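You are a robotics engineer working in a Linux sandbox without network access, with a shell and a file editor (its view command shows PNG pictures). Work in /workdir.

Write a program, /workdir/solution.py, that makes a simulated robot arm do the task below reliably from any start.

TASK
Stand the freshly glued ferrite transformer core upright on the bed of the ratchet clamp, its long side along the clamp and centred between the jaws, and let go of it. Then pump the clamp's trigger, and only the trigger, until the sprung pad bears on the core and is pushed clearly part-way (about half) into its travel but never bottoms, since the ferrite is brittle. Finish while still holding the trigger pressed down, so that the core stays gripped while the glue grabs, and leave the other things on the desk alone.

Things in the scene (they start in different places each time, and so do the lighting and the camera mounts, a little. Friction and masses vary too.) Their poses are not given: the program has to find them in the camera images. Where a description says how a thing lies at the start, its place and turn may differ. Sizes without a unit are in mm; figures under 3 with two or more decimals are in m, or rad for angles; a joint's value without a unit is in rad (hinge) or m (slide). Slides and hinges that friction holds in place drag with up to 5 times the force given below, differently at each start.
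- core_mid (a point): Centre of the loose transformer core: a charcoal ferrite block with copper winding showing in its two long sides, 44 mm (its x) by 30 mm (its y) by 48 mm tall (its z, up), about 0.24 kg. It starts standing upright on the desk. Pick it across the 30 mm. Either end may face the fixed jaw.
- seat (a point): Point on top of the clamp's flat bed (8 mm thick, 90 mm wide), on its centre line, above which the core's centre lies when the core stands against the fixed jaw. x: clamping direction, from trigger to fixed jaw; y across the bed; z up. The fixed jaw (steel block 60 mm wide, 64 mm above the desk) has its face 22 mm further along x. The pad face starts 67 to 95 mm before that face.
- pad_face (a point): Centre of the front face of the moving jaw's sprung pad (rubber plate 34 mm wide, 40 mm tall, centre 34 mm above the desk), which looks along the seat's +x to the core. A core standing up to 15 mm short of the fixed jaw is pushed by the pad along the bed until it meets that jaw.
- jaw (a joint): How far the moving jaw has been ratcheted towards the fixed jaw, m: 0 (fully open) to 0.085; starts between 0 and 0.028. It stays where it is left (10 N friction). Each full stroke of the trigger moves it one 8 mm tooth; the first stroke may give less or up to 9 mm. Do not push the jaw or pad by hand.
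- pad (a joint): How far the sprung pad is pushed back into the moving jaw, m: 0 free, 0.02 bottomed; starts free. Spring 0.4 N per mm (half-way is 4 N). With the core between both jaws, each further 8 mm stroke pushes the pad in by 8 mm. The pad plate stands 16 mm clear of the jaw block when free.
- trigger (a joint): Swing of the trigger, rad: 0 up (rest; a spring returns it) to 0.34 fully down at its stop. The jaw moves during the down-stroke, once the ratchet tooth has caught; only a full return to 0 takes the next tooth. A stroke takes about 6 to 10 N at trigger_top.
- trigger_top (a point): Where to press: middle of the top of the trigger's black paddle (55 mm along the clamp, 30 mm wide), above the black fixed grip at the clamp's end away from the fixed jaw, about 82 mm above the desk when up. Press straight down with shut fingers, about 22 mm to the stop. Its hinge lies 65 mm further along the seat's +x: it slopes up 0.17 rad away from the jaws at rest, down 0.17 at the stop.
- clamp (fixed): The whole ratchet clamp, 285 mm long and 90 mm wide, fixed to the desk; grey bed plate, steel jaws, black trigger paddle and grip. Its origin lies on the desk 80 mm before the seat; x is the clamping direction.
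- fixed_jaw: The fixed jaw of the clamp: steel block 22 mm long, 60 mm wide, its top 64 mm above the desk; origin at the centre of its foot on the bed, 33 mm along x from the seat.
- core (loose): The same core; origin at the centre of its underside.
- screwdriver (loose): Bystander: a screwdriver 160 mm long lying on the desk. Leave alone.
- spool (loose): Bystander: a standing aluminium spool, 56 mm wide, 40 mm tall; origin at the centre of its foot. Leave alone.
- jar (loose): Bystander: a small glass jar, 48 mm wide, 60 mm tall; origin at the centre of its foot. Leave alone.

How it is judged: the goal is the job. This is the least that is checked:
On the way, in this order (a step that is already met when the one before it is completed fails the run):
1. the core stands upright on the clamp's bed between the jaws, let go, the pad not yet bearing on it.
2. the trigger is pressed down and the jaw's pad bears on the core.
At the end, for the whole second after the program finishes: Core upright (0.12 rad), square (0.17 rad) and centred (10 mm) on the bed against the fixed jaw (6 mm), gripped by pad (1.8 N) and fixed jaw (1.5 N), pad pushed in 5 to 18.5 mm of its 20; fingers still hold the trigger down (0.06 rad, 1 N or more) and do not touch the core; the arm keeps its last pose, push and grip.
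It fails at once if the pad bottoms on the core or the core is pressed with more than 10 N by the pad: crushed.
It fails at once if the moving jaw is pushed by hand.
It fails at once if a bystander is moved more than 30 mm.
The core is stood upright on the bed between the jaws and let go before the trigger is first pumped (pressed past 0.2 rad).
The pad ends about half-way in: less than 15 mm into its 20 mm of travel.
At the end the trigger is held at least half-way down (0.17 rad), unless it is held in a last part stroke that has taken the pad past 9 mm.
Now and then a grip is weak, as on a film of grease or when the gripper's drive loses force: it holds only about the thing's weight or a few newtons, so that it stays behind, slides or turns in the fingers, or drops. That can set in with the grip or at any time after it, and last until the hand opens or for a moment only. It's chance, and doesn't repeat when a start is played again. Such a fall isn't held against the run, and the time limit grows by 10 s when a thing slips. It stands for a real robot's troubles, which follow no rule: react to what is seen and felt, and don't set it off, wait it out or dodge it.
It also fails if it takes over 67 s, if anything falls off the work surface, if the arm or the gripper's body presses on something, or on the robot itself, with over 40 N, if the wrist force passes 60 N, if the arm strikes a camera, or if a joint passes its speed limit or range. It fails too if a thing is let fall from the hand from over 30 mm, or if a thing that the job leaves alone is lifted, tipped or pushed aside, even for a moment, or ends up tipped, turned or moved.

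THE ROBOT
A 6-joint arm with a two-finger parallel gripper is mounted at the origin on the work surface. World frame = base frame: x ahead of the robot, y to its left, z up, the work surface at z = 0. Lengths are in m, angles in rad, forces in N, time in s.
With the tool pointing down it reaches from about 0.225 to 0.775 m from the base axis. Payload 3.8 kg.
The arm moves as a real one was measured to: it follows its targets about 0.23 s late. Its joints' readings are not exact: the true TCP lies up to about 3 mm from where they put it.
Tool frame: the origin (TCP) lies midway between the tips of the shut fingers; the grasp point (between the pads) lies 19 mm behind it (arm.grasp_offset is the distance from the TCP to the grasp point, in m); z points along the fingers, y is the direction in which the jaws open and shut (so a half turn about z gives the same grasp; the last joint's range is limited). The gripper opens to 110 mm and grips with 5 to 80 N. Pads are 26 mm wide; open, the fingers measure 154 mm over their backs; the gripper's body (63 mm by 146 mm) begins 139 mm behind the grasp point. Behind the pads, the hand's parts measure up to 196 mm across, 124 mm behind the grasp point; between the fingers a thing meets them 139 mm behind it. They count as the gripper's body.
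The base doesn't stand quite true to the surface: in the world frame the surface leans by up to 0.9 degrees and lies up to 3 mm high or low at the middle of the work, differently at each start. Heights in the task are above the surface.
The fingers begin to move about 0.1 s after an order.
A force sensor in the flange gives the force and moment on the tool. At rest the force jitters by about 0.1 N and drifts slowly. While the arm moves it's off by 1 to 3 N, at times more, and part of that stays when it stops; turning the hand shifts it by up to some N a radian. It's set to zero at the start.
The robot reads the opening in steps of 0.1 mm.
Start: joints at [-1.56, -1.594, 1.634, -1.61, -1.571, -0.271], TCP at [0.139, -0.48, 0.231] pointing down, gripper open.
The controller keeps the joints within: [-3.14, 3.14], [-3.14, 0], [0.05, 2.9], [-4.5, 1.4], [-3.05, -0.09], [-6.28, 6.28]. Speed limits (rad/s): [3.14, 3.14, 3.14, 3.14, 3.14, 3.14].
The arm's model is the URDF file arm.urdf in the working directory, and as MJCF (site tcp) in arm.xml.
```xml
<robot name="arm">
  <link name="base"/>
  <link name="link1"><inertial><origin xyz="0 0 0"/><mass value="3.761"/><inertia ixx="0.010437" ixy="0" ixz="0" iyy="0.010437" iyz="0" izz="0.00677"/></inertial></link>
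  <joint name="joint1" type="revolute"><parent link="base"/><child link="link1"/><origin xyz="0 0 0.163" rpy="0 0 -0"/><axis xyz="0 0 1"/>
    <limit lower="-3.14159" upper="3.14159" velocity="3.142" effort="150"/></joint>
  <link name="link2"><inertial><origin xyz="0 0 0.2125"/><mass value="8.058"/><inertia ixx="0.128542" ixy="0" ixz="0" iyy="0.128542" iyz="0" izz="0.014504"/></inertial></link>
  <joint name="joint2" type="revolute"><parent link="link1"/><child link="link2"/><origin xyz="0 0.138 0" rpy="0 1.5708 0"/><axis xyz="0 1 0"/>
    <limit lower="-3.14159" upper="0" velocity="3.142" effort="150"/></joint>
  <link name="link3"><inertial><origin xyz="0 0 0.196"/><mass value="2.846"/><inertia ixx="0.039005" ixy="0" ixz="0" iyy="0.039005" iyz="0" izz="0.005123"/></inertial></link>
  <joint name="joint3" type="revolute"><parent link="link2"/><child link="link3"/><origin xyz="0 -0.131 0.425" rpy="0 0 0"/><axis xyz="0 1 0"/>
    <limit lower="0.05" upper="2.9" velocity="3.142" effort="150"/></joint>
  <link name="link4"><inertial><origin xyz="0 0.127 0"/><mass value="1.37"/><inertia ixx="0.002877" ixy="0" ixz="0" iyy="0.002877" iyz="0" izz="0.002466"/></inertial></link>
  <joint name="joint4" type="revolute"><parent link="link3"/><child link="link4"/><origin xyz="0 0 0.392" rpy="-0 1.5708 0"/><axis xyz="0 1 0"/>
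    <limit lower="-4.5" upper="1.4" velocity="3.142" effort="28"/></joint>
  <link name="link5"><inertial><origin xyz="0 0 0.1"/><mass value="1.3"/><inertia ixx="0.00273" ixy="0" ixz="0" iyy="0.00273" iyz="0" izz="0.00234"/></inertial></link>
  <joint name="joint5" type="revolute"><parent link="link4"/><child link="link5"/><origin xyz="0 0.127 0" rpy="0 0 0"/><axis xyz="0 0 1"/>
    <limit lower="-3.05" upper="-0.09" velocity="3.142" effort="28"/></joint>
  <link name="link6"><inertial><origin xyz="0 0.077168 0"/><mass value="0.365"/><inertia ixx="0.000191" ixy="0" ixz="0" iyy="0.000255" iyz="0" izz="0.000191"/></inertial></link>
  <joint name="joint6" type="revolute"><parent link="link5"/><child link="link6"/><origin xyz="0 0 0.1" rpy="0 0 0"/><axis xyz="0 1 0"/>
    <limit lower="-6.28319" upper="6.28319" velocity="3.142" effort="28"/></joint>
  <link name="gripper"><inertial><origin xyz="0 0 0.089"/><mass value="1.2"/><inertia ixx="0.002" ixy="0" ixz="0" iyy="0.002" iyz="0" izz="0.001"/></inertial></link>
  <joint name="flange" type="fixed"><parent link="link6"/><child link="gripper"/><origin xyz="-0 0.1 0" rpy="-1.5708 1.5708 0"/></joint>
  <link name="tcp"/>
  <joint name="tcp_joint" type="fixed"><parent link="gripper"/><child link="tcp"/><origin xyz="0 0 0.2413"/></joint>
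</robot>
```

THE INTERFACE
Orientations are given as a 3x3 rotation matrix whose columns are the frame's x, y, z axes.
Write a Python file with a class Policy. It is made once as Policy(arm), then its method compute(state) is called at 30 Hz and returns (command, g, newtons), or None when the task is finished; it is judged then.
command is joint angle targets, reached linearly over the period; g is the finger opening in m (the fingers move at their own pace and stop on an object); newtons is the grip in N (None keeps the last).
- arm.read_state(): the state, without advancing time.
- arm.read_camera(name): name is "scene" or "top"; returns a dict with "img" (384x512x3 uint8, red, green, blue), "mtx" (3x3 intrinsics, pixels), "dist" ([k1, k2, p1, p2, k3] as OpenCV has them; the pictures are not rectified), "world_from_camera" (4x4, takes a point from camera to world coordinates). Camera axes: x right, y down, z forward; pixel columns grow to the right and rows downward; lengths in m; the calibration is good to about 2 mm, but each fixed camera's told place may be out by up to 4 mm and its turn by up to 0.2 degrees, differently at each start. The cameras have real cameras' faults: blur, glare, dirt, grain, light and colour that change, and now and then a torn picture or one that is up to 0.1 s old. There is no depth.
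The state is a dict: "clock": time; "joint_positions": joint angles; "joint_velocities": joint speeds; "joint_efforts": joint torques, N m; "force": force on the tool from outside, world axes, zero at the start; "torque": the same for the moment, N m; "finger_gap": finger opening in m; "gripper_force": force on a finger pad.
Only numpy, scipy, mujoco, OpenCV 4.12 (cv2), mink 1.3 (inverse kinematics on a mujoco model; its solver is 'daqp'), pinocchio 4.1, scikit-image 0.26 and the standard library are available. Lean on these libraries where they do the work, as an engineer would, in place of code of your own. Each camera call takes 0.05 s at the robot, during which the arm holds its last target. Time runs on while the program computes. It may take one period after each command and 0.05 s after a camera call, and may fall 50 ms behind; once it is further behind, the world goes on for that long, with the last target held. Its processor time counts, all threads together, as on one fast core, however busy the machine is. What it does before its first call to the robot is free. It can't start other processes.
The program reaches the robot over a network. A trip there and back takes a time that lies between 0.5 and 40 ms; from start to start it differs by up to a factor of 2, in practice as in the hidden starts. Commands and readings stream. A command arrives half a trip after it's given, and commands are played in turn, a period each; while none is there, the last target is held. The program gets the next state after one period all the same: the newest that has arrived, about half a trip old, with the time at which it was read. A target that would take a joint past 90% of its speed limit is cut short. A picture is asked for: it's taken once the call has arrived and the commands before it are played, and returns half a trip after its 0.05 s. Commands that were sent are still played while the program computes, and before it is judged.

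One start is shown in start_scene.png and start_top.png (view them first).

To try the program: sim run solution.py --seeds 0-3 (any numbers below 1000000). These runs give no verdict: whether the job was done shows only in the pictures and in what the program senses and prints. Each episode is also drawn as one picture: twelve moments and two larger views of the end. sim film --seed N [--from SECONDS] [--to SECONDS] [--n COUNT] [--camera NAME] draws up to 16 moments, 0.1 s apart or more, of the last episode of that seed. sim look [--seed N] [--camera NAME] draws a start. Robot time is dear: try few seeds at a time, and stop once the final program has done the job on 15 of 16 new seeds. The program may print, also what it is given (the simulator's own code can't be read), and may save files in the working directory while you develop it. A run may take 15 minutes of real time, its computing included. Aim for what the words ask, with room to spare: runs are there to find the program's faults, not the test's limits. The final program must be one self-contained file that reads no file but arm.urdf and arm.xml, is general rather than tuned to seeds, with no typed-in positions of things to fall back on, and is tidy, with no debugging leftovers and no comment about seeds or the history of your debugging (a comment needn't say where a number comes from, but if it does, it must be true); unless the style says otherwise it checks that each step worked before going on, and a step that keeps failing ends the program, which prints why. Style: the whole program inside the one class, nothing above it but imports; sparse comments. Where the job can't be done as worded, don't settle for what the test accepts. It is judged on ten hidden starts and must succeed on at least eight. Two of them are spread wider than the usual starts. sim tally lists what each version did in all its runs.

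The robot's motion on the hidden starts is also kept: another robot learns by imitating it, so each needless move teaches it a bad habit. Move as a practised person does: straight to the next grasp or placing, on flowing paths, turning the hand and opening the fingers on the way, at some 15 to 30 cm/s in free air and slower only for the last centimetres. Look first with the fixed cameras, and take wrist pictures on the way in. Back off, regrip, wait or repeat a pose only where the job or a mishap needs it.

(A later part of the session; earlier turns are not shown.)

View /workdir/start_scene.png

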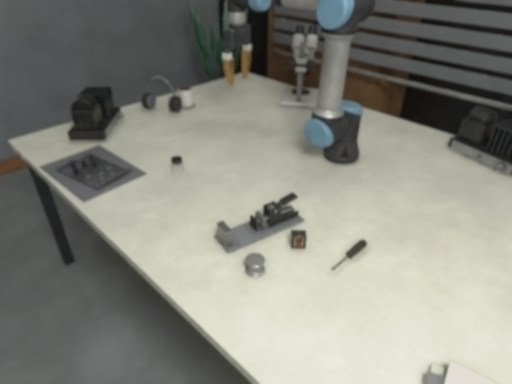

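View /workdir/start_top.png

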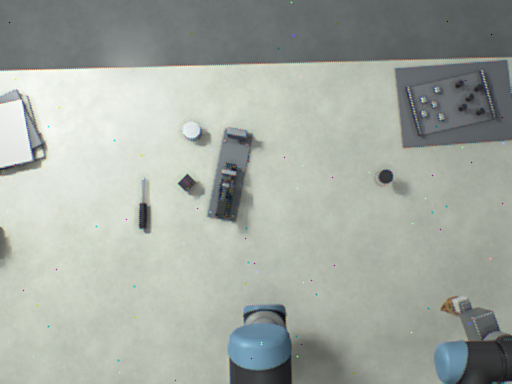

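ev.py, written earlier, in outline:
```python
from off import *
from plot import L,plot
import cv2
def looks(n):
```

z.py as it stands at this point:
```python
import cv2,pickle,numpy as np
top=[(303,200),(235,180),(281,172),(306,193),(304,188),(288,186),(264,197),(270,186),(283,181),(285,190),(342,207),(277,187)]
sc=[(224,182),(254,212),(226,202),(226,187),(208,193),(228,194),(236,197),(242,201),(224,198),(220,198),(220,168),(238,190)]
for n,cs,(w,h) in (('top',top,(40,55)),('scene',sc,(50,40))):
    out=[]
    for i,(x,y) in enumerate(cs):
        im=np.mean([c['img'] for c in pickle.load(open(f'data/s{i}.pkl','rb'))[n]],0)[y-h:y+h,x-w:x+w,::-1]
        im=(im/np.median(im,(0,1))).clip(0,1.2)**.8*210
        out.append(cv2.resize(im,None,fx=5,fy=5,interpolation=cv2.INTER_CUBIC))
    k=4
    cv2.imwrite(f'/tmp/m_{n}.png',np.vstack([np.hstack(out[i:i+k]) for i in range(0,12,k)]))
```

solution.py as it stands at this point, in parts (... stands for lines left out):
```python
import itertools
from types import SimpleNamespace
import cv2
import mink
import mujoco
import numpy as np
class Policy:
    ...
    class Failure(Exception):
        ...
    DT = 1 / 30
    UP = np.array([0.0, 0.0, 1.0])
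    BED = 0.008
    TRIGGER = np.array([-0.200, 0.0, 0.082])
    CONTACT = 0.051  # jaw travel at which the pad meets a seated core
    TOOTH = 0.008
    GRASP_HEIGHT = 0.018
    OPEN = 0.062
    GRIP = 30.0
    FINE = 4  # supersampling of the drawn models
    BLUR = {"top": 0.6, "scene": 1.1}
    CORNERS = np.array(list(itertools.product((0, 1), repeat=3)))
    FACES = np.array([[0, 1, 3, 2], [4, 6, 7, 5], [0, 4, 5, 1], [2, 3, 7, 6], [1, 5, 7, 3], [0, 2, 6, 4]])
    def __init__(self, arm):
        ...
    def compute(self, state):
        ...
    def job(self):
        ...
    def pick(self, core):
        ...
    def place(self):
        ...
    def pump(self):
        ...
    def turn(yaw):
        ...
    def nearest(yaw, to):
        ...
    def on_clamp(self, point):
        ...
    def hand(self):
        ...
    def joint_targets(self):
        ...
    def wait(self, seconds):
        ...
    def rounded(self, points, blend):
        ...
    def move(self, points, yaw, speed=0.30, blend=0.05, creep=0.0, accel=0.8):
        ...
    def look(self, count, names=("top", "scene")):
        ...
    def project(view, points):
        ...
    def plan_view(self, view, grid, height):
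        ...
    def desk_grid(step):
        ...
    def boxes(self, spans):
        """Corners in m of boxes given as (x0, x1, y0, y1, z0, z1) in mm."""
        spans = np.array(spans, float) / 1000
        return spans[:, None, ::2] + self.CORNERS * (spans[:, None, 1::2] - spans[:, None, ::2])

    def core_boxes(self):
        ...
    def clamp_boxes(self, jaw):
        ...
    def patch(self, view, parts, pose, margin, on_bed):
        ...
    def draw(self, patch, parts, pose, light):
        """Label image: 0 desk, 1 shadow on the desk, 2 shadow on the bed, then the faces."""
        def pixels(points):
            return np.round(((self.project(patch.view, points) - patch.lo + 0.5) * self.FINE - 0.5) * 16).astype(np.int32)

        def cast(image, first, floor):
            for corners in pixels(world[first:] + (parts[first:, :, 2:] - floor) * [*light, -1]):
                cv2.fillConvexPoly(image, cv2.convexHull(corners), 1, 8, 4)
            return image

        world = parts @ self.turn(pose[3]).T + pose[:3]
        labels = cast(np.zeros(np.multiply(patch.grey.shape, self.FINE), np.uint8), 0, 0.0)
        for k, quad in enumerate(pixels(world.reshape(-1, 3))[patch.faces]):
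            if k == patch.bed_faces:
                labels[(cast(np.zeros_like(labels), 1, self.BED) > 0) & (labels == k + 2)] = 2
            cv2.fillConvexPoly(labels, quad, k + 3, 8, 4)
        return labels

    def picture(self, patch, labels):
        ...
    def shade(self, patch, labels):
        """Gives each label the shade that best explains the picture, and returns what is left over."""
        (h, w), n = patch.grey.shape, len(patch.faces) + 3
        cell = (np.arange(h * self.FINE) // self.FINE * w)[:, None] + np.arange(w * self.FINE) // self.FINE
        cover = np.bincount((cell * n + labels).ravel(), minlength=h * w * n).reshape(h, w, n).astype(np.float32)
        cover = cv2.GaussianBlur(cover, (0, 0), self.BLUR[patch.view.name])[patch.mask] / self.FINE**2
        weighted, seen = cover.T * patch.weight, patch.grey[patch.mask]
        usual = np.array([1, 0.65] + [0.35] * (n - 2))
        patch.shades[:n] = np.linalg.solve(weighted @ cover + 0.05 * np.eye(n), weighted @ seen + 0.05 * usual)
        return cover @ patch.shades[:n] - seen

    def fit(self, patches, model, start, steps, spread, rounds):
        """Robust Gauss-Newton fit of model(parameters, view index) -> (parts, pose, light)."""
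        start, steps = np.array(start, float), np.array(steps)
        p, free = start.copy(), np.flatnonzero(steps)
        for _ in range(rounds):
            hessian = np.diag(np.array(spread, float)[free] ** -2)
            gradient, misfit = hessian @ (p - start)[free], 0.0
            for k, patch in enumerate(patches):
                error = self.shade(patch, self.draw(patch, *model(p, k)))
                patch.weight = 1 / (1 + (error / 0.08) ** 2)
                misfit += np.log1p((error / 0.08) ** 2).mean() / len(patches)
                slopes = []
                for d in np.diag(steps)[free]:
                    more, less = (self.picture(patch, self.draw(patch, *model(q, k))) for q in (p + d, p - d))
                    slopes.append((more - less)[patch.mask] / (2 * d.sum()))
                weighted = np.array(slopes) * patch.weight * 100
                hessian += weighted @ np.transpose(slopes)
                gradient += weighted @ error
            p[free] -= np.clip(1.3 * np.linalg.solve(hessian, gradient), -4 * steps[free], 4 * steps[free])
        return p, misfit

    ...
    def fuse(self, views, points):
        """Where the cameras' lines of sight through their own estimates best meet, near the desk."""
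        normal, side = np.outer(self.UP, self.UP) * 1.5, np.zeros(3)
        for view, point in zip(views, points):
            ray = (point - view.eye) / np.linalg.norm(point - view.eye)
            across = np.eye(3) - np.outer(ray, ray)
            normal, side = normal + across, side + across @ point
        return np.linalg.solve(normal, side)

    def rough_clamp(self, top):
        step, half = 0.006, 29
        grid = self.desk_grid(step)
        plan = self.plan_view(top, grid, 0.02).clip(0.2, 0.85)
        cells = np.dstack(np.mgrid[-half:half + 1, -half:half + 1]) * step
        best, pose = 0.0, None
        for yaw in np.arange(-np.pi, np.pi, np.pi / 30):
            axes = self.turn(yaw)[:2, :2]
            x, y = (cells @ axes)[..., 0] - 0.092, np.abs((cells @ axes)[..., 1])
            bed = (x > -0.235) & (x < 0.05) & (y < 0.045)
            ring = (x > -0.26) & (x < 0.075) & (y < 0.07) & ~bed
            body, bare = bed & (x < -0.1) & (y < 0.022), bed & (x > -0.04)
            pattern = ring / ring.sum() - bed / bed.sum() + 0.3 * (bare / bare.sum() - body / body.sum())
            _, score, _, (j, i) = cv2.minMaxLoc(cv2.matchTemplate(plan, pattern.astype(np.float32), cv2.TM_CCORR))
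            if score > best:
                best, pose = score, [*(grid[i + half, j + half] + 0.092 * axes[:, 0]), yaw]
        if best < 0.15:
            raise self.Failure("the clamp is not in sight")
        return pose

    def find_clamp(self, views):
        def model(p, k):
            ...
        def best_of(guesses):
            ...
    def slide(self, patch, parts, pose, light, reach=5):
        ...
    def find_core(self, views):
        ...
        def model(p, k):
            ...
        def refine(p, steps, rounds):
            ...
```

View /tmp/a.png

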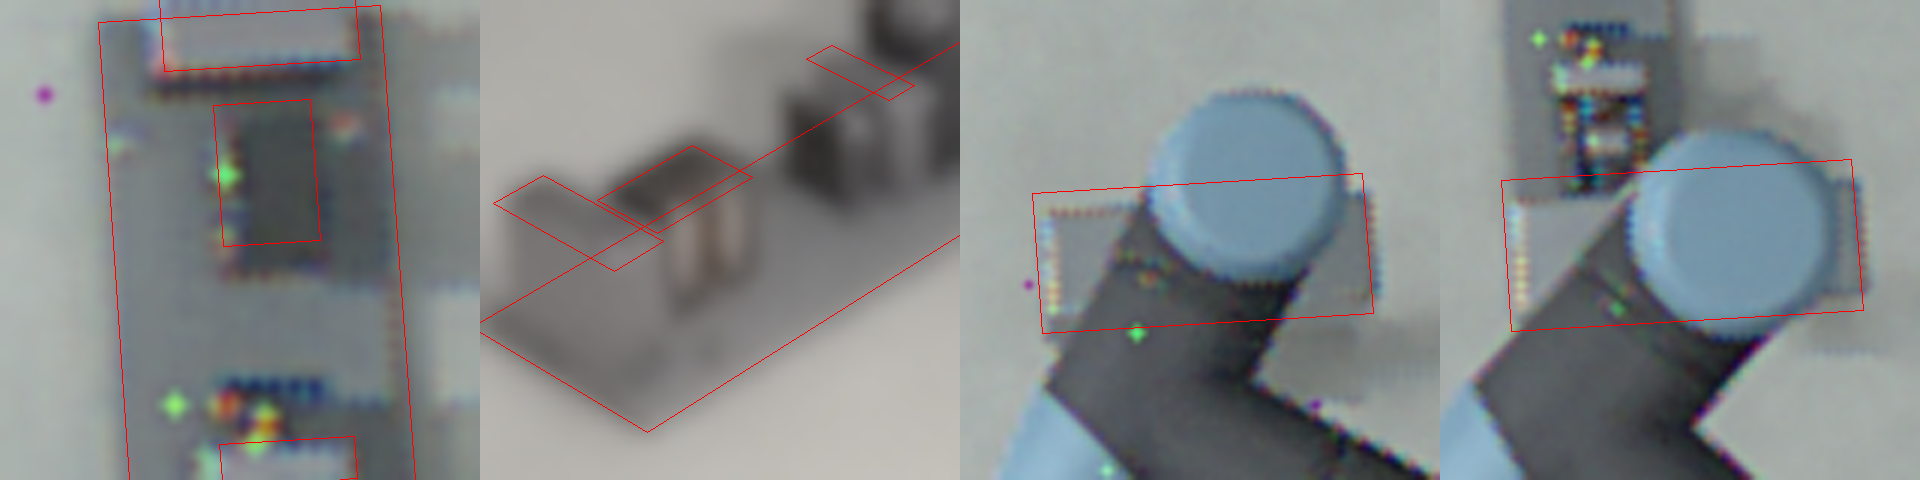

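```bash
cd /workdir; cp solution.py v1.py; cat > solution.py <<'E'
import itertools
from types import SimpleNamespace

import cv2
import mink
import mujoco
import numpy as np


class Policy:
    """Stands the core in the ratchet clamp, then pumps the trigger until the pad is about half-way in.

    A pose is (x, y, z, yaw). The clamp's frame has its origin on the desk below the seat.
    """

    class Failure(Exception):
        pass

    DT = 1 / 30
    UP = np.array([0.0, 0.0, 1.0])

    BED = 0.008
    TRIGGER = np.array([-0.200, 0.0, 0.082])
    STROKE = 0.024  # travel of the fingertips from the trigger's rest to its stop
    TOOTH = 0.008
    TEETH = 0.0035 + TOOTH * np.arange(9)  # where full strokes leave the jaw
    GRIPPED = 0.051 + 0.005  # jaw travel to meet the seated core, plus the least pad travel wanted

    GRASP_HEIGHT = 0.022
    OPEN = 0.062
    GRIP = 20.0
    SHORT = 0.007  # the core is set down this far before the fixed jaw

    FINE = 4  # supersampling of the drawn models
    BLUR = {"top": 0.6, "scene": 1.1}
    CORNERS = np.array(list(itertools.product((0, 1), repeat=3)))
    FACES = np.array([[0, 1, 3, 2], [4, 6, 7, 5], [0, 4, 5, 1], [2, 3, 7, 6], [1, 5, 7, 3], [0, 2, 6, 4]])

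    def __init__(self, arm):
        cv2.setNumThreads(1)
        self.arm = arm
        model = mujoco.MjModel.from_xml_path("arm.xml")
        self.planned = mink.Configuration(model)
        self.measured = mink.Configuration(model)
        self.task = mink.FrameTask("tcp", "site", position_cost=1.0, orientation_cost=0.5)
        self.gap = self.OPEN
        self.side_error = 0.0  # how far across the bed the hand lands from where it aims
        self.trace = []  # hand height and upward force at every step
        self.script = self.job()

    def compute(self, state):
        self.state = state
        self.measured.update(state["joint_positions"])
        tcp = self.measured.get_transform_frame_to_world("tcp", "site").as_matrix()
        self.hand = np.append(tcp[:3, 3], np.arctan2(tcp[1, 0], tcp[0, 0]))
        self.trace.append((self.hand[2], state["force"][2]))
        try:
            next(self.script)
        except StopIteration:
            return None
        except self.Failure as why:
            print("Stopped:", why)
            return None
        return self.joint_targets(), self.gap, self.GRIP

    # ---------- the job ----------

    def job(self):
        self.planned.update(self.state["joint_positions"])
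        self.home, self.target = self.hand.copy(), self.hand.copy()
        views = self.look(3)
        self.find_clamp(views)
        core = self.find_on_desk(views)
        for _ in range(4):
            if core is None:
                core = yield from self.search()
            placed = (yield from self.pick(core)) and (yield from self.place(core))
            core = None
            if not placed:
                print("The core did not reach the bed; looking for it.")
                continue
            yield from self.reach_trigger()
            seen = self.find_on_bed(self.look(2), (0.0,))
            if seen is None:
                print("The core is not standing on the bed; looking for it.")
            elif seen[0] > -0.0145 and abs(seen[1]) < 0.0065 and abs(seen[2]) < 0.12:
                yield from self.pump(seen)
                return
            else:
                print("The core stands off its seat; setting it right.")
                if abs(seen[2]) < 0.12:
                    self.side_error = np.clip(self.side_error + seen[1], -0.01, 0.01)
                core = self.on_bed(seen)
        raise self.Failure("the core could not be stood on the bed")

    def search(self):
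        """Draws the arm out of the cameras' way and finds the core again."""
        self.gap = self.OPEN
        yield from self.wait(0.2)
        above = np.append(self.target[:2], max(self.target[2], 0.13))
        way = self.home[:3] - above
        for share in (min(0.3 / max(np.linalg.norm(way), 1e-3), 1), 1):
            yield from self.move([above, above + share * way] if share < 1 else [self.home[:3]], self.target[3])
            yield from self.wait(0.2)
            views = self.look(3)
            seen = self.find_on_bed(views, (0.0, -0.8, 0.8, np.pi / 2))
            core = self.find_on_desk(views) if seen is None else self.on_bed(seen)
            if core is not None:
                return core
        raise self.Failure("no upright core is in sight")

    def pick(self, core):
        final_yaw = self.nearest(self.clamp[3], self.target[3])
        grasp = core[:3] + self.GRASP_HEIGHT * self.UP
        above = np.append(grasp[:2], 0.135)
        rise = [np.append(self.target[:2], 0.135)] if self.target[2] < 0.12 else []
        self.gap = self.OPEN
        for _ in self.move([*rise, above, grasp], self.nearest(core[3], final_yaw), blend=0.07, slow=0.015):
            if self.pressed():
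                break
            yield
        yield from self.wait(1.0, lambda: np.linalg.norm(self.hand[:3] - grasp) < 0.005 or self.pressed())
        if self.pressed():
            self.target[2] = self.hand[2] + 0.01
            return False
        self.gap = 0.0
        yield from self.wait(0.8, lambda: self.state["finger_gap"] < 0.033)
        yield from self.wait(0.07)
        return self.holding()

    def place(self, core):
        """Carries the core over the middle of the gap and lowers it onto the bed. False if it is lost or blocked."""
        start = self.target.copy()
        spot = self.on_clamp([-self.SHORT, 0, self.BED + self.GRASP_HEIGHT])
        if np.linalg.norm(spot[:2] - start[:2]) < 0.04:
            path = [start[:3] + 0.015 * self.UP, spot + 0.015 * self.UP]
        else:
            entry = self.on_clamp([-0.013, 0, self.BED + self.GRASP_HEIGHT])
            path = [np.append(start[:2], entry[2] + 0.075), entry + 0.075 * self.UP, entry + 0.025 * self.UP]
        yield from self.set_down(path, spot, self.nearest(self.clamp[3], start[3]))
        if not self.holding():
            return False
        blocked = self.hand[2] > spot[2] + 0.035
        if blocked:
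            yield from self.set_down([np.append(p[:2], 0.13) for p in (self.target, start)], start[:3], start[3])
        self.gap = self.OPEN
        yield from self.wait(0.2)
        return not blocked

    def set_down(self, path, spot, yaw):
        """Follows the path, then feels its way down until the held core rests on something."""
        first = len(self.trace)
        for _ in itertools.chain(self.move([*path, spot + 0.007 * self.UP], yaw, slow=0.012, arrive=0.015),
                                 self.creep(spot[2] - 0.012, 0.015)):
            if not self.holding():
                return
            hanging = np.median([force for _, force in self.trace[first - 1:]])
            if np.linalg.norm(self.hand[:2] - spot[:2]) < 0.02 and self.state["force"][2] - hanging > 5:
                self.target[2] = self.hand[2]
                return
            yield

    def reach_trigger(self):
        top = self.on_clamp(self.TRIGGER)
        clear = self.target[2] + 0.035
        path = [np.append(self.target[:2], top[2] + 0.035), top + 0.035 * self.UP, top + 0.011 * self.UP]
        for _ in self.move(path, self.target[3], blend=0.04):
            if self.hand[2] > clear:
                self.gap = 0.0
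            yield

    def pump(self, core):
        """Counts the strokes that catch a tooth, and checks the count against the pictures."""
        free = np.median([force for _, force in self.trace[-8:]])
        first = len(self.trace)
        stop = yield from self.feel_stop(free)
        votes, misses = [self.jaw], 0
        for _ in range(14):
            last = self.jaw + self.TOOTH > self.GRIPPED
            if last:
                yield from self.wait(0.35)
            else:
                yield from self.trigger_to(stop + self.STROKE + 0.006)
            driving = [z for z, force in self.trace[first:] if force - free > 5.5]
            advance = self.TOOTH * np.clip((max(driving, default=stop) - stop) / (self.STROKE - 0.004), 0, 1)
            misses += advance < self.TOOTH / 2
            if misses > 4:
                raise self.Failure("the ratchet does not catch")
            votes = [self.tooth(vote + advance) for vote in votes[-2:]] + [self.read_jaw(self.look(1), core)]
            self.jaw = self.tooth(np.median(votes))
            if self.jaw > self.GRIPPED:
                break
            if last:
                yield from self.trigger_to(stop + self.STROKE + 0.006)
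                yield from self.wait(0.15)
            first = len(self.trace) + 3
            yield from self.trigger_to(stop - 0.0012)
            yield from self.wait(0.13)
        else:
            raise self.Failure("the jaw does not reach the core")
        if not last:  # already far enough with the trigger up: hold it just past half-way
            yield from self.trigger_to(stop + 0.4 * self.STROKE)
            yield from self.wait(0.5)
        if self.state["force"][2] - free < 2:
            raise self.Failure("the fingers are not on the trigger")

    def feel_stop(self, free):
        """The first stroke, slow at its end. Returns the hand's height at the trigger's stop."""
        expected = self.clamp[2] + self.TRIGGER[2] - 0.021
        for _ in itertools.chain(self.move([np.append(self.target[:2], expected + 0.005)], self.target[3], 0.06, arrive=0.009),
                                 self.creep(expected - 0.014, 0.009)):
            if self.state["force"][2] - free > 14:
                return self.hand[2] + 0.0004
            yield
        raise self.Failure("the trigger was not felt")

    def trigger_to(self, height):
        yield from self.move([np.append(self.target[:2], height)], self.target[3], speed=0.1, accel=0.6)

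    def tooth(self, jaw):
        return self.TEETH[np.abs(self.TEETH - jaw).argmin()]

    def holding(self):
        return 0.024 < self.state["finger_gap"] < 0.034

    def pressed(self):
        return self.state["force"][2] > 12

    # ---------- motion ----------

    @staticmethod
    def turn(yaw):
        c, s = np.cos(yaw), np.sin(yaw)
        return np.array([[c, -s, 0], [s, c, 0], [0, 0, 1]])

    @staticmethod
    def nearest(yaw, to):
        """The yaw or its half turn, whichever is nearer to another."""
        return to + (yaw - to + np.pi / 2) % np.pi - np.pi / 2

    def on_clamp(self, point):
        return self.clamp[:3] + self.turn(self.clamp[3]) @ (np.array(point) - [0, self.side_error, 0])

    def on_bed(self, seen):
        return np.append(self.on_clamp([*seen[:2], self.BED]), self.clamp[3] + seen[2])

    def joint_targets(self):
        down = mink.SO3.from_matrix(self.turn(self.target[3]) @ np.diag([1.0, -1.0, -1.0]))
        self.task.set_target(mink.SE3.from_rotation_and_translation(down, self.target[:3]))
        for _ in range(2):
            self.planned.integrate_inplace(mink.solve_ik(self.planned, [self.task], 1.0, "daqp", 1e-8), 1.0)
        return self.planned.q.copy()

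    def wait(self, seconds, done=lambda: False):
        for _ in range(round(seconds / self.DT)):
            if done():
                return
            yield

    def creep(self, lowest, speed):
        while self.target[2] > lowest:
            self.target[2] -= speed * self.DT
            yield

    def rounded(self, points, blend):
        """The polyline from the present target through the points with its corners rounded, and its arc length."""
        points = np.array([self.target[:3], *points])
        t = np.linspace(0, 1, 40)[:, None]
        path = [points[:1]]
        for k in range(1, len(points) - 1):
            a, b = points[k - 1] - points[k], points[k + 1] - points[k]
            a *= min(0.8 if k == 1 else 0.5, blend / (np.linalg.norm(a) + 1e-9))
            b *= min(0.8 if k == len(points) - 2 else 0.5, blend / (np.linalg.norm(b) + 1e-9))
            path.append(points[k] + a * (1 - t) ** 2 + b * t**2)
        path = np.vstack([*path, points[-1:]])
        along = np.append(0, np.cumsum(np.linalg.norm(np.diff(path, axis=0), axis=1)))
        s = np.linspace(0, along[-1], 200)
        return np.column_stack([np.interp(s, along, axis) for axis in path.T]), s

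    def move(self, points, yaw, speed=0.29, blend=0.05, slow=0.0, arrive=0.0, accel=0.9):
        """One flowing move; the hand turns on the way, and the last `slow` metres are taken gently."""
        path, s = self.rounded(points, blend)
        ds = max(s[1], 1e-7)
        phase = np.clip(s / max(s[-1] - 0.12, 0.6 * s[-1], 1e-7), 0, 1)
        yaws = self.target[3] + (yaw - self.target[3]) * phase**2 * (3 - 2 * phase)
        bend = np.linalg.norm(np.gradient(np.gradient(path, ds, axis=0), ds, axis=0), axis=1)
        v = np.minimum(speed, np.sqrt(accel / (bend + 1e-6)))
        v = np.minimum(v, 1.8 / (np.abs(np.gradient(yaws, ds)) + 1e-6))
        v = np.where(s > s[-1] - slow, np.minimum(v, 0.07), v)
        v[[0, -1]] = 0, arrive
        v = np.sqrt((v**2 + 2 * accel * np.abs(s[:, None] - s)).min(axis=1))
        times = np.append(0, np.cumsum(2 * ds / (v[1:] + v[:-1] + 1e-4)))
        poses = np.column_stack([path, yaws])
        for t in np.arange(self.DT, times[-1] + self.DT, self.DT):
            self.target = np.array([np.interp(t, times, axis) for axis in poses.T])
            yield

    # ---------- pictures ----------

    def look(self, count):
        """Per camera, the brightness relative to the bare desk, as the median of a few pictures."""
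        views = []
        for name in ("scene", "top"):
            frames = []
            for _ in range(count):
                shot = self.arm.read_camera(name)
                grey = cv2.transform(shot["img"].astype(np.float32), np.float32([[0.25, 0.5, 0.25]]))
                small = cv2.resize(cv2.medianBlur(grey, 3), None, fx=0.25, fy=0.25, interpolation=cv2.INTER_AREA)
                desk = cv2.GaussianBlur(cv2.morphologyEx(small, cv2.MORPH_CLOSE, np.ones((1, 25))), (0, 0), 1)
                frames.append(grey / np.maximum(cv2.resize(desk, grey.shape[::-1]), 8))
            grey = cv2.undistort(np.median(frames, axis=0), shot["mtx"], shot["dist"])
            pose = shot["world_from_camera"]
            views.append(SimpleNamespace(name=name, grey=grey, eye=pose[:3, 3], matrix=shot["mtx"] @ np.linalg.inv(pose)[:3]))
        return views[::-1]

    @staticmethod
    def project(view, points):
        h = points @ view.matrix[:, :3].T + view.matrix[:, 3]
        return h[..., :2] / h[..., 2:]

    def plan_view(self, view, grid, height):
        pixels = self.project(view, np.dstack([grid, np.full(grid.shape[:2], height)]))
        return cv2.remap(view.grey, pixels.astype(np.float32), None, cv2.INTER_LINEAR, borderValue=1.0)

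    @staticmethod
    def desk_grid(step):
        return np.dstack(np.meshgrid(np.arange(0, 0.95, step), np.arange(-0.65, 0.65, step), indexing="ij"))

    # ---------- box models, drawn with their shadows and fitted to the pictures ----------

    def boxes(self, spans):
        """Corners in m of boxes given as (x0, x1, y0, y1, z0, z1) in mm."""
        spans = np.array(spans, float) / 1000
        return spans[:, None, ::2] + self.CORNERS * (spans[:, None, 1::2] - spans[:, None, ::2])

    def core_boxes(self):
        return self.boxes([(-22, 22, -15, 15, 0, 47.4), (-2.5, 2.5, -14, 14, 47.4, 47.6),
                           (-14, 14, 15, 15.2, 10, 38), (-14, 14, -15.2, -15, 10, 38)])

    def clamp_boxes(self, jaw, core=None):
        """Bed, fixed jaw, pad, spring, jaw block, rack, housing, grip, pawl, trigger; the core at (x, y, yaw) if given."""
        j = 1000 * jaw - 75
        pad = min(j, -22.5)
        parts = self.boxes([
            (-236, 49, -45, 45, 0, 8), (22, 44, -30, 30, 8, 64),
            (pad - 5.5, pad, -17, 17, 14, 54), (j - 20.3, pad - 5.5, -16, 16, 28, 40),
            (j - 33.1, j - 20.3, -20.6, 20.6, 8, 59), (j - 151, j - 33.1, -7.6, 7.6, 32, 40),
            (-158.6, -114.2, 11, 19, 8, 74), (-158.6, -114.2, -19, -11, 8, 74),
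            (-227, -158.6, -21, 21, 8, 29), (-141, -129.5, -10, 10, 61, 73),
            (-226, -172, -15, 15, 74.5, 80.5), (-172, -141, -6, 6, 74.5, 80.5)])
        parts[-2:, :, 2] -= 0.17 * (parts[-2:, :, 0] - self.TRIGGER[0])
        if core is None:
            return parts
        return np.vstack([parts, self.core_boxes() @ self.turn(core[2]).T + [*core[:2], self.BED]])

    def patch(self, view, parts, pose, margin, on_bed, focus=None):
        """The piece of a picture around a model, less the robot's wrist, and the faces seen in it, back to front."""
        outline = (parts if focus is None else focus).reshape(-1, 3)
        pixels = self.project(view, outline @ self.turn(pose[3]).T + pose[:3])
        size = np.array(view.grey.shape[::-1])
        lo = np.clip(np.floor(pixels.min(0)) - margin, 0, size - 24).astype(int)
        hi = np.clip(np.ceil(pixels.max(0)) + margin, lo + 24, size).astype(int)
        grey = view.grey[lo[1]:hi[1], lo[0]:hi[0]]
        mask = np.zeros(grey.shape, np.uint8)
        hull = cv2.convexHull((pixels - lo).round().astype(np.int32))
        cv2.fillConvexPoly(mask, hull, 1)
        cv2.polylines(mask, [hull], True, 1, 2 * margin - 2)
        if focus is not None:
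            wrist = self.project(view, self.target[:3] + 0.38 * self.UP) - lo
            cv2.circle(mask, wrist.astype(int).tolist(), 23, 0, -1)

        eye = (view.eye - pose[:3]) @ self.turn(pose[3])
        low, high = parts.min(1), parts.max(1)
        beyond = low[None] >= high[:, None] - 1e-5
        hidden_by = (beyond & (eye > low)).any(2) | (beyond.transpose(1, 0, 2) & (eye < high)).any(2)
        hidden_by &= ~hidden_by.T
        left, order = list(range(len(parts))), []
        while left:
            order.append(left.pop(hidden_by[np.ix_(left, left)].sum(0).argmin()))
        faces = (8 * np.array(order)[:, None, None] + self.FACES).reshape(-1, 4)
        a, b, c = parts.reshape(-1, 3)[faces.T[:3]]
        faces = faces[(np.cross(b - a, c - b) * (eye - a)).sum(1) > 0]
        bed_faces = (faces[:, 0] < 8).sum() if on_bed else None
        return SimpleNamespace(view=view, lo=lo, grey=grey, mask=mask > 0, faces=faces, bed_faces=bed_faces,
                               weight=np.float32(1), shades=np.float32([1, 0.65] + [0.4] * 254))

    def draw(self, patch, parts, pose, light):
        """Label image: 0 desk, 1 shadow on the desk, 2 shadow on the bed, then the faces."""
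        def pixels(points):
            return np.round(((self.project(patch.view, points) - patch.lo + 0.5) * self.FINE - 0.5) * 16).astype(np.int32)

        def cast(image, first, floor):
            for corners in pixels(world[first:] + (parts[first:, :, 2:] - floor) * [*light, -1]):
                cv2.fillConvexPoly(image, cv2.convexHull(corners), 1, 8, 4)
            return image

        world = parts @ self.turn(pose[3]).T + pose[:3]
        labels = cast(np.zeros(np.multiply(patch.grey.shape, self.FINE), np.uint8), 0, 0.0)
        for k, quad in enumerate(pixels(world.reshape(-1, 3))[patch.faces]):
            if k == patch.bed_faces:
                labels[(cast(np.zeros_like(labels), 1, self.BED) > 0) & (labels == k + 2)] = 2
            cv2.fillConvexPoly(labels, quad, k + 3, 8, 4)
        return labels

    def picture(self, patch, labels):
        image = cv2.resize(cv2.LUT(labels, patch.shades), patch.grey.shape[::-1], interpolation=cv2.INTER_AREA)
        return cv2.GaussianBlur(image, (0, 0), self.BLUR[patch.view.name])

    def shade(self, patch, labels):
        """Gives each label the shade that best explains the picture, and returns what is left over."""
        (h, w), n = patch.grey.shape, len(patch.faces) + 3
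        cell = (np.arange(h * self.FINE) // self.FINE * w)[:, None] + np.arange(w * self.FINE) // self.FINE
        cover = np.bincount((cell * n + labels).ravel(), minlength=h * w * n).reshape(h, w, n).astype(np.float32)
        cover = cv2.GaussianBlur(cover, (0, 0), self.BLUR[patch.view.name])[patch.mask] / self.FINE**2
        weighted, seen = cover.T * patch.weight, patch.grey[patch.mask]
        usual = np.array([1, 0.65] + [0.35] * (n - 2))
        patch.shades[:n] = np.linalg.solve(weighted @ cover + 0.05 * np.eye(n), weighted @ seen + 0.05 * usual)
        return cover @ patch.shades[:n] - seen

    def misfit(self, patches, model, p):
        errors = [self.shade(patch, self.draw(patch, *model(p, k))) for k, patch in enumerate(patches)]
        return np.log1p((np.concatenate(errors) / 0.08) ** 2).mean()

    def fit(self, patches, model, start, steps, spread, rounds):
        """Robust Gauss-Newton fit of model(parameters, view index) -> (parts, pose, light)."""
        start, steps = np.array(start, float), np.array(steps)
        p, free = start.copy(), np.flatnonzero(steps)
        for _ in range(rounds):
            hessian = np.diag(np.array(spread, float)[free] ** -2)
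            gradient = hessian @ (p - start)[free]
            for k, patch in enumerate(patches):
                error = self.shade(patch, self.draw(patch, *model(p, k)))
                patch.weight = 1 / (1 + (error / 0.08) ** 2)
                slopes = []
                for d in np.diag(steps)[free]:
                    more, less = (self.picture(patch, self.draw(patch, *model(q, k))) for q in (p + d, p - d))
                    slopes.append((more - less)[patch.mask] / (2 * d.sum()))
                weighted = np.array(slopes) * patch.weight * 100
                hessian += weighted @ np.transpose(slopes)
                gradient += weighted @ error
            p[free] -= np.clip(1.3 * np.linalg.solve(hessian, gradient), -4 * steps[free], 4 * steps[free])
        for patch in patches:
            patch.weight = np.float32(1)
        return p

    def slide(self, patch, parts, pose, light, reach):
        """Template match of the drawn model within some pixels: the score and the matching x, y."""
        template = self.picture(patch, self.draw(patch, parts, pose, light))[reach:-reach, reach:-reach]
        _, score, _, at = cv2.minMaxLoc(cv2.matchTemplate(patch.grey, template, cv2.TM_CCOEFF_NORMED))
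        here, *moved = self.project(patch.view, pose[:3] + [[0, 0, 0], [0.001, 0, 0], [0, 0.001, 0]])
        return score, pose[:2] + 0.001 * np.linalg.solve((moved - here).T, np.subtract(at, reach))

    # ---------- finding things ----------

    def fuse(self, views, points):
        """Where the cameras' lines of sight through their own estimates best meet, near the desk."""
        normal, side = 0.7 * np.outer(self.UP, self.UP), np.zeros(3)
        for view, point in zip(views, points):
            ray = (point - view.eye) / np.linalg.norm(point - view.eye)
            across = np.eye(3) - np.outer(ray, ray)
            normal, side = normal + across, side + across @ point
        return np.linalg.solve(normal, side)

    def rough_clamp(self, top):
        step, half = 0.006, 29
        grid = self.desk_grid(step)
        plan = self.plan_view(top, grid, 0.02).clip(0.2, 0.85)
        cells = np.dstack(np.mgrid[-half:half + 1, -half:half + 1]) * step
        best, pose = 0.0, None
        for yaw in np.arange(-np.pi, np.pi, np.pi / 30):
            axes = self.turn(yaw)[:2, :2]
            x, y = (cells @ axes)[..., 0] - 0.092, np.abs((cells @ axes)[..., 1])
            bed = (x > -0.235) & (x < 0.05) & (y < 0.045)
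            ring = (x > -0.26) & (x < 0.075) & (y < 0.07) & ~bed
            body, bare = bed & (x < -0.1) & (y < 0.022), bed & (x > -0.04)
            pattern = ring / ring.sum() - bed / bed.sum() + 0.3 * (bare / bare.sum() - body / body.sum())
            _, score, _, (j, i) = cv2.minMaxLoc(cv2.matchTemplate(plan, pattern.astype(np.float32), cv2.TM_CCORR))
            if score > best:
                best, pose = score, [*(grid[i + half, j + half] + 0.092 * axes[:, 0]), yaw]
        if best < 0.15:
            raise self.Failure("the clamp is not in sight")
        return pose

    def find_clamp(self, views):
        def model(p, k):  # x, y, yaw, jaw, slant of the light (2), shift of the second camera (2)
            return self.clamp_boxes(p[3]), np.array([*(p[:2] + k * p[6:8]), 0, p[2]]), p[4:6]

        spread = [0.1, 0.1, 1, 0.03, 1, 1, 0.02, 0.02]
        steps = [0.0015, 0.0015, 0.01, 0.0015, 0.05, 0.05, 0.0015, 0.0015]
        p = np.array([*self.rough_clamp(views[0]), 0.014, 0, 0, 0, 0])
        p = self.fit([self.patch(views[0], *model(p, 0)[:2], 7, True)], model, p, [0.003, 0.003, 0.02, 0, 0, 0, 0, 0], spread, 3)
        patches = [self.patch(view, *model(p, k)[:2], 12, True) for k, view in enumerate(views)]
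        lights = (np.r_[p[:4], r * np.cos(a), r * np.sin(a), 0, 0] for r in (0.7, 1.3) for a in np.arange(16) * np.pi / 8)
        p = min(lights, key=lambda q: self.misfit(patches[:1], model, q))
        p[6:8] = self.slide(patches[1], *model(p, 1), 6)[1] - p[:2]
        p = self.fit(patches, model, p, steps, spread, 3)
        p = min((np.r_[p[:3], jaw, p[4:]] for jaw in np.arange(0, 0.036, 0.003)), key=lambda q: self.misfit(patches, model, q))
        patches = [self.patch(view, *model(p, k)[:2], 9, True) for k, view in enumerate(views)]
        p = self.fit(patches, model, p, steps, spread, 4)
        self.clamp_seen = [model(p, k)[1] for k in range(2)]
        self.clamp = np.append(self.fuse(views, [pose[:3] for pose in self.clamp_seen]), p[2])
        self.jaw, self.light = p[3], p[4:6]

    def find_on_desk(self, views):
        """The pose of the core if it stands on the desk."""
        def model(p, k):  # x, y, yaw, slant of the light (2), shift of the second camera (2)
            return parts, np.array([*(p[:2] + k * p[5:7]), 0, p[2]]), p[3:5]

        def refine(p, light_step, rounds):
            patches = [self.patch(view, *model(p, k)[:2], 5, False) for k, view in enumerate(views)]
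            steps = [0.0015, 0.0015, 0.07, light_step, light_step, 0.0015, 0.0015]
            p = self.fit(patches, model, p, steps, [0.1, 0.1, 9, 0.2, 0.2, 0.01, 0.01], rounds)
            return self.misfit(patches, model, p), p

        grid = self.desk_grid(0.004)
        brightness = np.max([cv2.blur(self.plan_view(v, grid, z), (5, 5)) for v in views for z in (0.012, 0.036)], axis=0)
        local = (grid - self.clamp[:2]) @ self.turn(self.clamp[3])[:2, :2]
        radius = np.linalg.norm(grid, axis=2)
        brightness[(np.abs(local - [-0.095, 0]) < [0.165, 0.055]).all(2) | (radius < 0.22) | (radius > 0.8)] = 9
        parts, guesses = self.core_boxes(), []
        for _ in range(5):
            spot = grid[np.unravel_index(brightness.argmin(), brightness.shape)]
            brightness[np.linalg.norm(grid - spot, axis=2) < 0.04] = 9
            for yaw in np.arange(12) * np.pi / 12:
                body = parts[:1], np.array([*spot, 0, yaw])
                (a, top), (b, scene) = (self.slide(self.patch(v, *body, 10, False), *body, self.light, 6) for v in views)
                guesses.append((a + b, np.r_[top, yaw, self.light, scene - top]))
        guesses.sort(key=lambda guess: -guess[0])
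        _, p = min((refine(p, 0, 3) for _, p in guesses[:5]), key=lambda fit: fit[0])
        misfit, p = refine(p, 0.07, 4)
        self.note("desk", misfit, guesses[0][0], p)
        if misfit > 0.6:
            return None
        return np.append(self.fuse(views, [model(p, k)[1][:3] for k in range(2)]), p[2])

    def jaw_patches(self, views, parts):
        focus = self.boxes([(-105, 49, -45, 45, 0, 60)])
        return [self.patch(view, parts, pose, 3, True, focus) for view, pose in zip(views, self.clamp_seen)]

    def find_on_bed(self, views, yaws):
        """The core's (x, y, yaw) in the clamp's frame if it stands between the jaws."""
        def model(core, k):
            return self.clamp_boxes(self.jaw, core), self.clamp_seen[k], self.light

        guesses = []
        for yaw in yaws:
            patches = self.jaw_patches(views, self.clamp_boxes(self.jaw, [-0.011, 0, yaw]))
            for core in itertools.product(np.arange(-0.004, self.jaw - 0.054, -0.008), np.arange(-4, 5) * 0.007, [yaw]):
                guesses.append((self.misfit(patches, model, core), core))
        core = min(guesses)[1]
        patches = self.jaw_patches(views, self.clamp_boxes(self.jaw, core))
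        core = self.fit(patches, model, core, [0.0015, 0.0015, 0.07], [0.05, 0.05, 1], 7)
        gain = self.misfit(self.jaw_patches(views, self.clamp_boxes(self.jaw)), model, None) - self.misfit(patches, model, core)
        self.note("bed", gain, self.misfit(patches, model, core), core)
        return core if gain > 0.04 else None

    def read_jaw(self, views, core):
        """The tooth that best explains the pictures; the pad pushes the core along ahead of it."""
        def model(jaw, k):
            return self.clamp_boxes(jaw, [min(max(core[0], jaw - 0.053), 0), *core[1:]]), self.clamp_seen[k], self.light

        patches = self.jaw_patches(views, model(self.jaw, 0)[0])
        self.note("jaw", self.jaw, np.array([self.misfit(patches, model, jaw) for jaw in self.TEETH]))
        return min(self.TEETH, key=lambda jaw: self.misfit(patches, model, jaw))

    def note(self, *a):
        print(a[0], *[np.round(x, 4).tolist() for x in a[1:]])
E
sed -i 's/s.hand()/s.hand/' devtail.py
cat > ev2.py <<'E'
from ev import *
for i in range(14):
    P=Policy(Arm(pickle.load(open(f'data/s{i}.pkl','rb')))); v=P.look(3); P.find_clamp(v); print(i,round(P.jaw*1e3,1),end=' '); P.find_on_desk(v)
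for n,tr in TR.items():
    ls=looks(n); P=Policy(Arm(ls[0][0])); P.find_clamp(P.look(3)); print(n,tr[0],P.jaw,P.clamp[2])
    d,h=ls[3 if n[0]=='a' else 1]; P.arm=Arm(d); P.target=h; t=time.time(); c=P.find_on_bed(P.look(2),(0.,)); print(time.time()-t)
    P.find_on_bed(P.look(2),(0.,-.8,.8,1.57))
    P.find_on_desk(P.look(3))
    if n[0]=='a':
      for (d,h),j in list(zip(ls,tr))[4:]:
        P.arm=Arm(d); P.target=h; print(j,P.read_jaw(P.look(1),c)); P.jaw=j/1e3
E
export OMP_NUM_THREADS=1 OPENBLAS_NUM_THREADS=1; python3 ev2.py
```

```text
0 0.8 desk 0.17319999635219574 1.9285 [0.5641, 0.3064, 2.8054, 0.3211, -1.2666, -0.0052, -0.0042]
1 22.8 desk 0.163100004196167 1.9516 [0.4755, 0.1631, 0.7441, -1.1746, -0.2053, 0.0106, -0.0002]
2 9.4 desk 0.14800000190734863 1.9156 [0.496, 0.2889, 0.1254, -0.0689, -1.1928, -0.0062, 0.0005]
3 -0.7 desk 0.1695999950170517 1.9264 [0.3269, 0.2574, 2.0445, -0.1178, -1.1521, 0.0091, 0.0083]
4 19.9 desk 0.3269999921321869 1.764 [0.5015, 0.3188, 1.9111, -0.0346, -1.4084, -0.007, -0.0039]
5 15.2 desk 0.2029999941587448 1.9243 [0.5313, 0.2965, 2.6896, -0.7582, -0.8512, -0.0005, -0.0035]
6 17.7 desk 0.23690000176429749 1.8972 [0.5342, 0.2524, 1.8368, 0.88, -0.999, -0.0001, -0.0024]
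7 6.0 desk 0.2272000014781952 1.9102 [0.4565, 0.355, 1.4296, 0.1417, -1.0957, -0.0058, 0.0011]
8 26.5 desk 0.20409999787807465 1.9461 [0.507, 0.2335, 2.739, 0.2471, -1.3198, 0.0093, 0.0029]
9 8.0 desk 0.24899999797344208 1.8926 [0.5686, 0.2755, 0.0915, -0.3995, -0.9738, -0.0007, 0.0038]
10 6.1 desk 0.18569999933242798 1.9531 [0.4359, 0.211, 2.6736, 0.0053, -1.0079, 0.0031, -0.0]
11 26.5 desk 0.19789999723434448 1.9166 [0.3782, 0.3337, 1.9601, -0.3524, -1.0773, 0.0125, 0.0006]
12 17.8 desk 0.17520000040531158 1.9275 [0.5596, 0.1754, 0.7221, -0.8431, -0.6757, 0.006, -0.0023]
13 6.7 desk 0.22709999978542328 1.8453 [0.4678, 0.3809, 0.1894, -0.4986, -0.5706, -0.0087, -0.0044]
a2 9.5 0.00945017165596069 -0.0007156684197899889
bed 0.40790000557899475 0.2687000036239624 [-0.0093, 0.0011, 0.0389]
0.6620023250579834
bed 0.4043999910354614 0.26930001378059387 [-0.0092, 0.0012, 0.0426]
desk 0.7764000296592712 1.4439 [0.4536, 0.4078, 0.0855, 0.3575, -1.256, -0.0053, 0.0157]
jaw 0.0095 [0.3352000117301941, 0.27639999985694885, 0.29980000853538513, 0.3167000114917755, 0.35830000042915344, 0.3930000066757202, 0.44190001487731934, 0.46470001339912415, 0.4699000120162964]
11.5 0.0115
jaw 0.0115 [0.3772999942302704, 0.3506999909877777, 0.2874999940395355, 0.3199999928474426, 0.3346000015735626, 0.3684999942779541, 0.4140999913215637, 0.4580000042915344, 0.47609999775886536]
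19.5 0.0195
jaw 0.0195 [0.4185999929904938, 0.38530001044273376, 0.3495999872684479, 0.2888999879360199, 0.32350000739097595, 0.31529998779296875, 0.37119999527931213, 0.40380001068115234, 0.4474000036716461]
27.5 0.0275
jaw 0.0275 [0.4311000108718872, 0.3944000005722046, 0.3513000011444092, 0.3147999942302704, 0.2727999985218048, 0.3334999978542328, 0.35409998893737793, 0.37790000438690186, 0.4131999909877777]
35.5 0.035500000000000004
jaw 0.0355 [0.426800012588501, 0.38769999146461487, 0.35569998621940613, 0.32109999656677246, 0.3183000087738037, 0.2969000041484833, 0.367000013589859, 0.3758000135421753, 0.40560001134872437]
43.5 0.043500000000000004
jaw 0.0435 [0.4413999915122986, 0.4068000018596649, 0.3643999993801117, 0.3422999978065491, 0.3330000042915344, 0.3458999991416931, 0.3248000144958496, 0.36489999294281006, 0.3790999948978424]
51.5 0.051500000000000004
jaw 0.0515 [0.47589999437332153, 0.4399999976158142, 0.3946000039577484, 0.3531999886035919, 0.34610000252723694, 0.35370001196861267, 0.3662000000476837, 0.335999995470047, 0.37689998745918274]
59.5 0.059500000000000004
a3 0 -0.0007119182955436333 -0.0040264749323467115
bed 0.3885999917984009 0.24130000174045563 [-0.0137, -0.0052, -0.0156]
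0.5330979824066162
bed 0.38940000534057617 0.24079999327659607 [-0.0137, -0.0052, -0.0122]
desk 0.45489999651908875 1.5935 [0.6939, 0.1821, -0.1398, 0.0228, -1.0231, 0.0032, 0.0406]
jaw -0.0007 [0.2484000027179718, 0.31029999256134033, 0.35359999537467957, 0.37130001187324524, 0.40630000829696655, 0.44190001487731934, 0.4726000130176544, 0.47699999809265137, 0.45399999618530273]
3.5 0.0035
jaw 0.0035 [0.3174000084400177, 0.2599000036716461, 0.31869998574256897, 0.3653999865055084, 0.3783999979496002, 0.4178999960422516, 0.4602000117301941, 0.4860999882221222, 0.4724000096321106]
11.5 0.0115
jaw 0.0115 [0.3612000048160553, 0.33070001006126404, 0.2815999984741211, 0.3310000002384186, 0.37040001153945923, 0.39089998602867126, 0.43549999594688416, 0.46939998865127563, 0.47450000047683716]
19.5 0.0195
jaw 0.0195 [0.38269999623298645, 0.3652999997138977, 0.3499999940395355, 0.3043999969959259, 0.33660000562667847, 0.3700000047683716, 0.40299999713897705, 0.4293000102043152, 0.4471000134944916]
27.5 0.0275
jaw 0.0275 [0.4081000089645386, 0.3700000047683716, 0.3614000082015991, 0.3384000062942505, 0.30649998784065247, 0.3564000129699707, 0.3993000090122223, 0.4092999994754791, 0.42239999771118164]
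35.5 0.035500000000000004
jaw 0.0355 [0.43380001187324524, 0.3993000090122223, 0.3725999891757965, 0.35659998655319214, 0.3506999909877777, 0.31709998846054077, 0.36090001463890076, 0.38960000872612, 0.4108999967575073]
43.5 0.043500000000000004
jaw 0.0435 [0.45649999380111694, 0.43470001220703125, 0.414000004529953, 0.38420000672340393, 0.38089999556541443, 0.36559998989105225, 0.3224000036716461, 0.3628999888896942, 0.38960000872612]
51.5 0.051500000000000004
jaw 0.0515 [0.4431999921798706, 0.4180999994277954, 0.4106999933719635, 0.3961000144481659, 0.3781000077724457, 0.367900013923645, 0.35839998722076416, 0.33239999413490295, 0.36649999022483826]
59.5 0.059500000000000004
c4 19.5 0.019831172150467567 0.00230522111531908
bed -0.011900000274181366 0.2526000142097473 [-0.0114, -0.0226, 0.1122]
0.3351249694824219
bed -0.006899999920278788 0.24899999797344208 [-0.0043, -0.0152, 1.6209]
desk 0.3285999894142151 1.7635 [0.5015, 0.3188, 1.9104, -0.034, -1.4161, -0.0069, -0.0039]
c5 15.5 0.01519110219069113 -0.0013715337948561536
bed -0.031199999153614044 0.2207999974489212 [-0.0001, -0.0334, -0.2887]
0.4169187545776367
bed 0.0019000000320374966 0.18780000507831573 [0.0026, -0.0294, 1.0301]
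desk 0.20389999449253082 1.9211 [0.5312, 0.2966, 2.6906, -0.7342, -0.8402, -0.0005, -0.0035]
c6 17.3 0.01774522518902567 0.00033889641206970197
bed -0.01679999940097332 0.2782999873161316 [-0.0095, -0.0217, 0.1204]
0.5096783638000488
bed -0.00570000009611249 0.2720000147819519 [-0.0021, 0.0155, -0.8139]
desk 0.23350000381469727 1.895 [0.5341, 0.2522, 1.8362, 0.8658, -0.9843, -0.0001, -0.0023]
```

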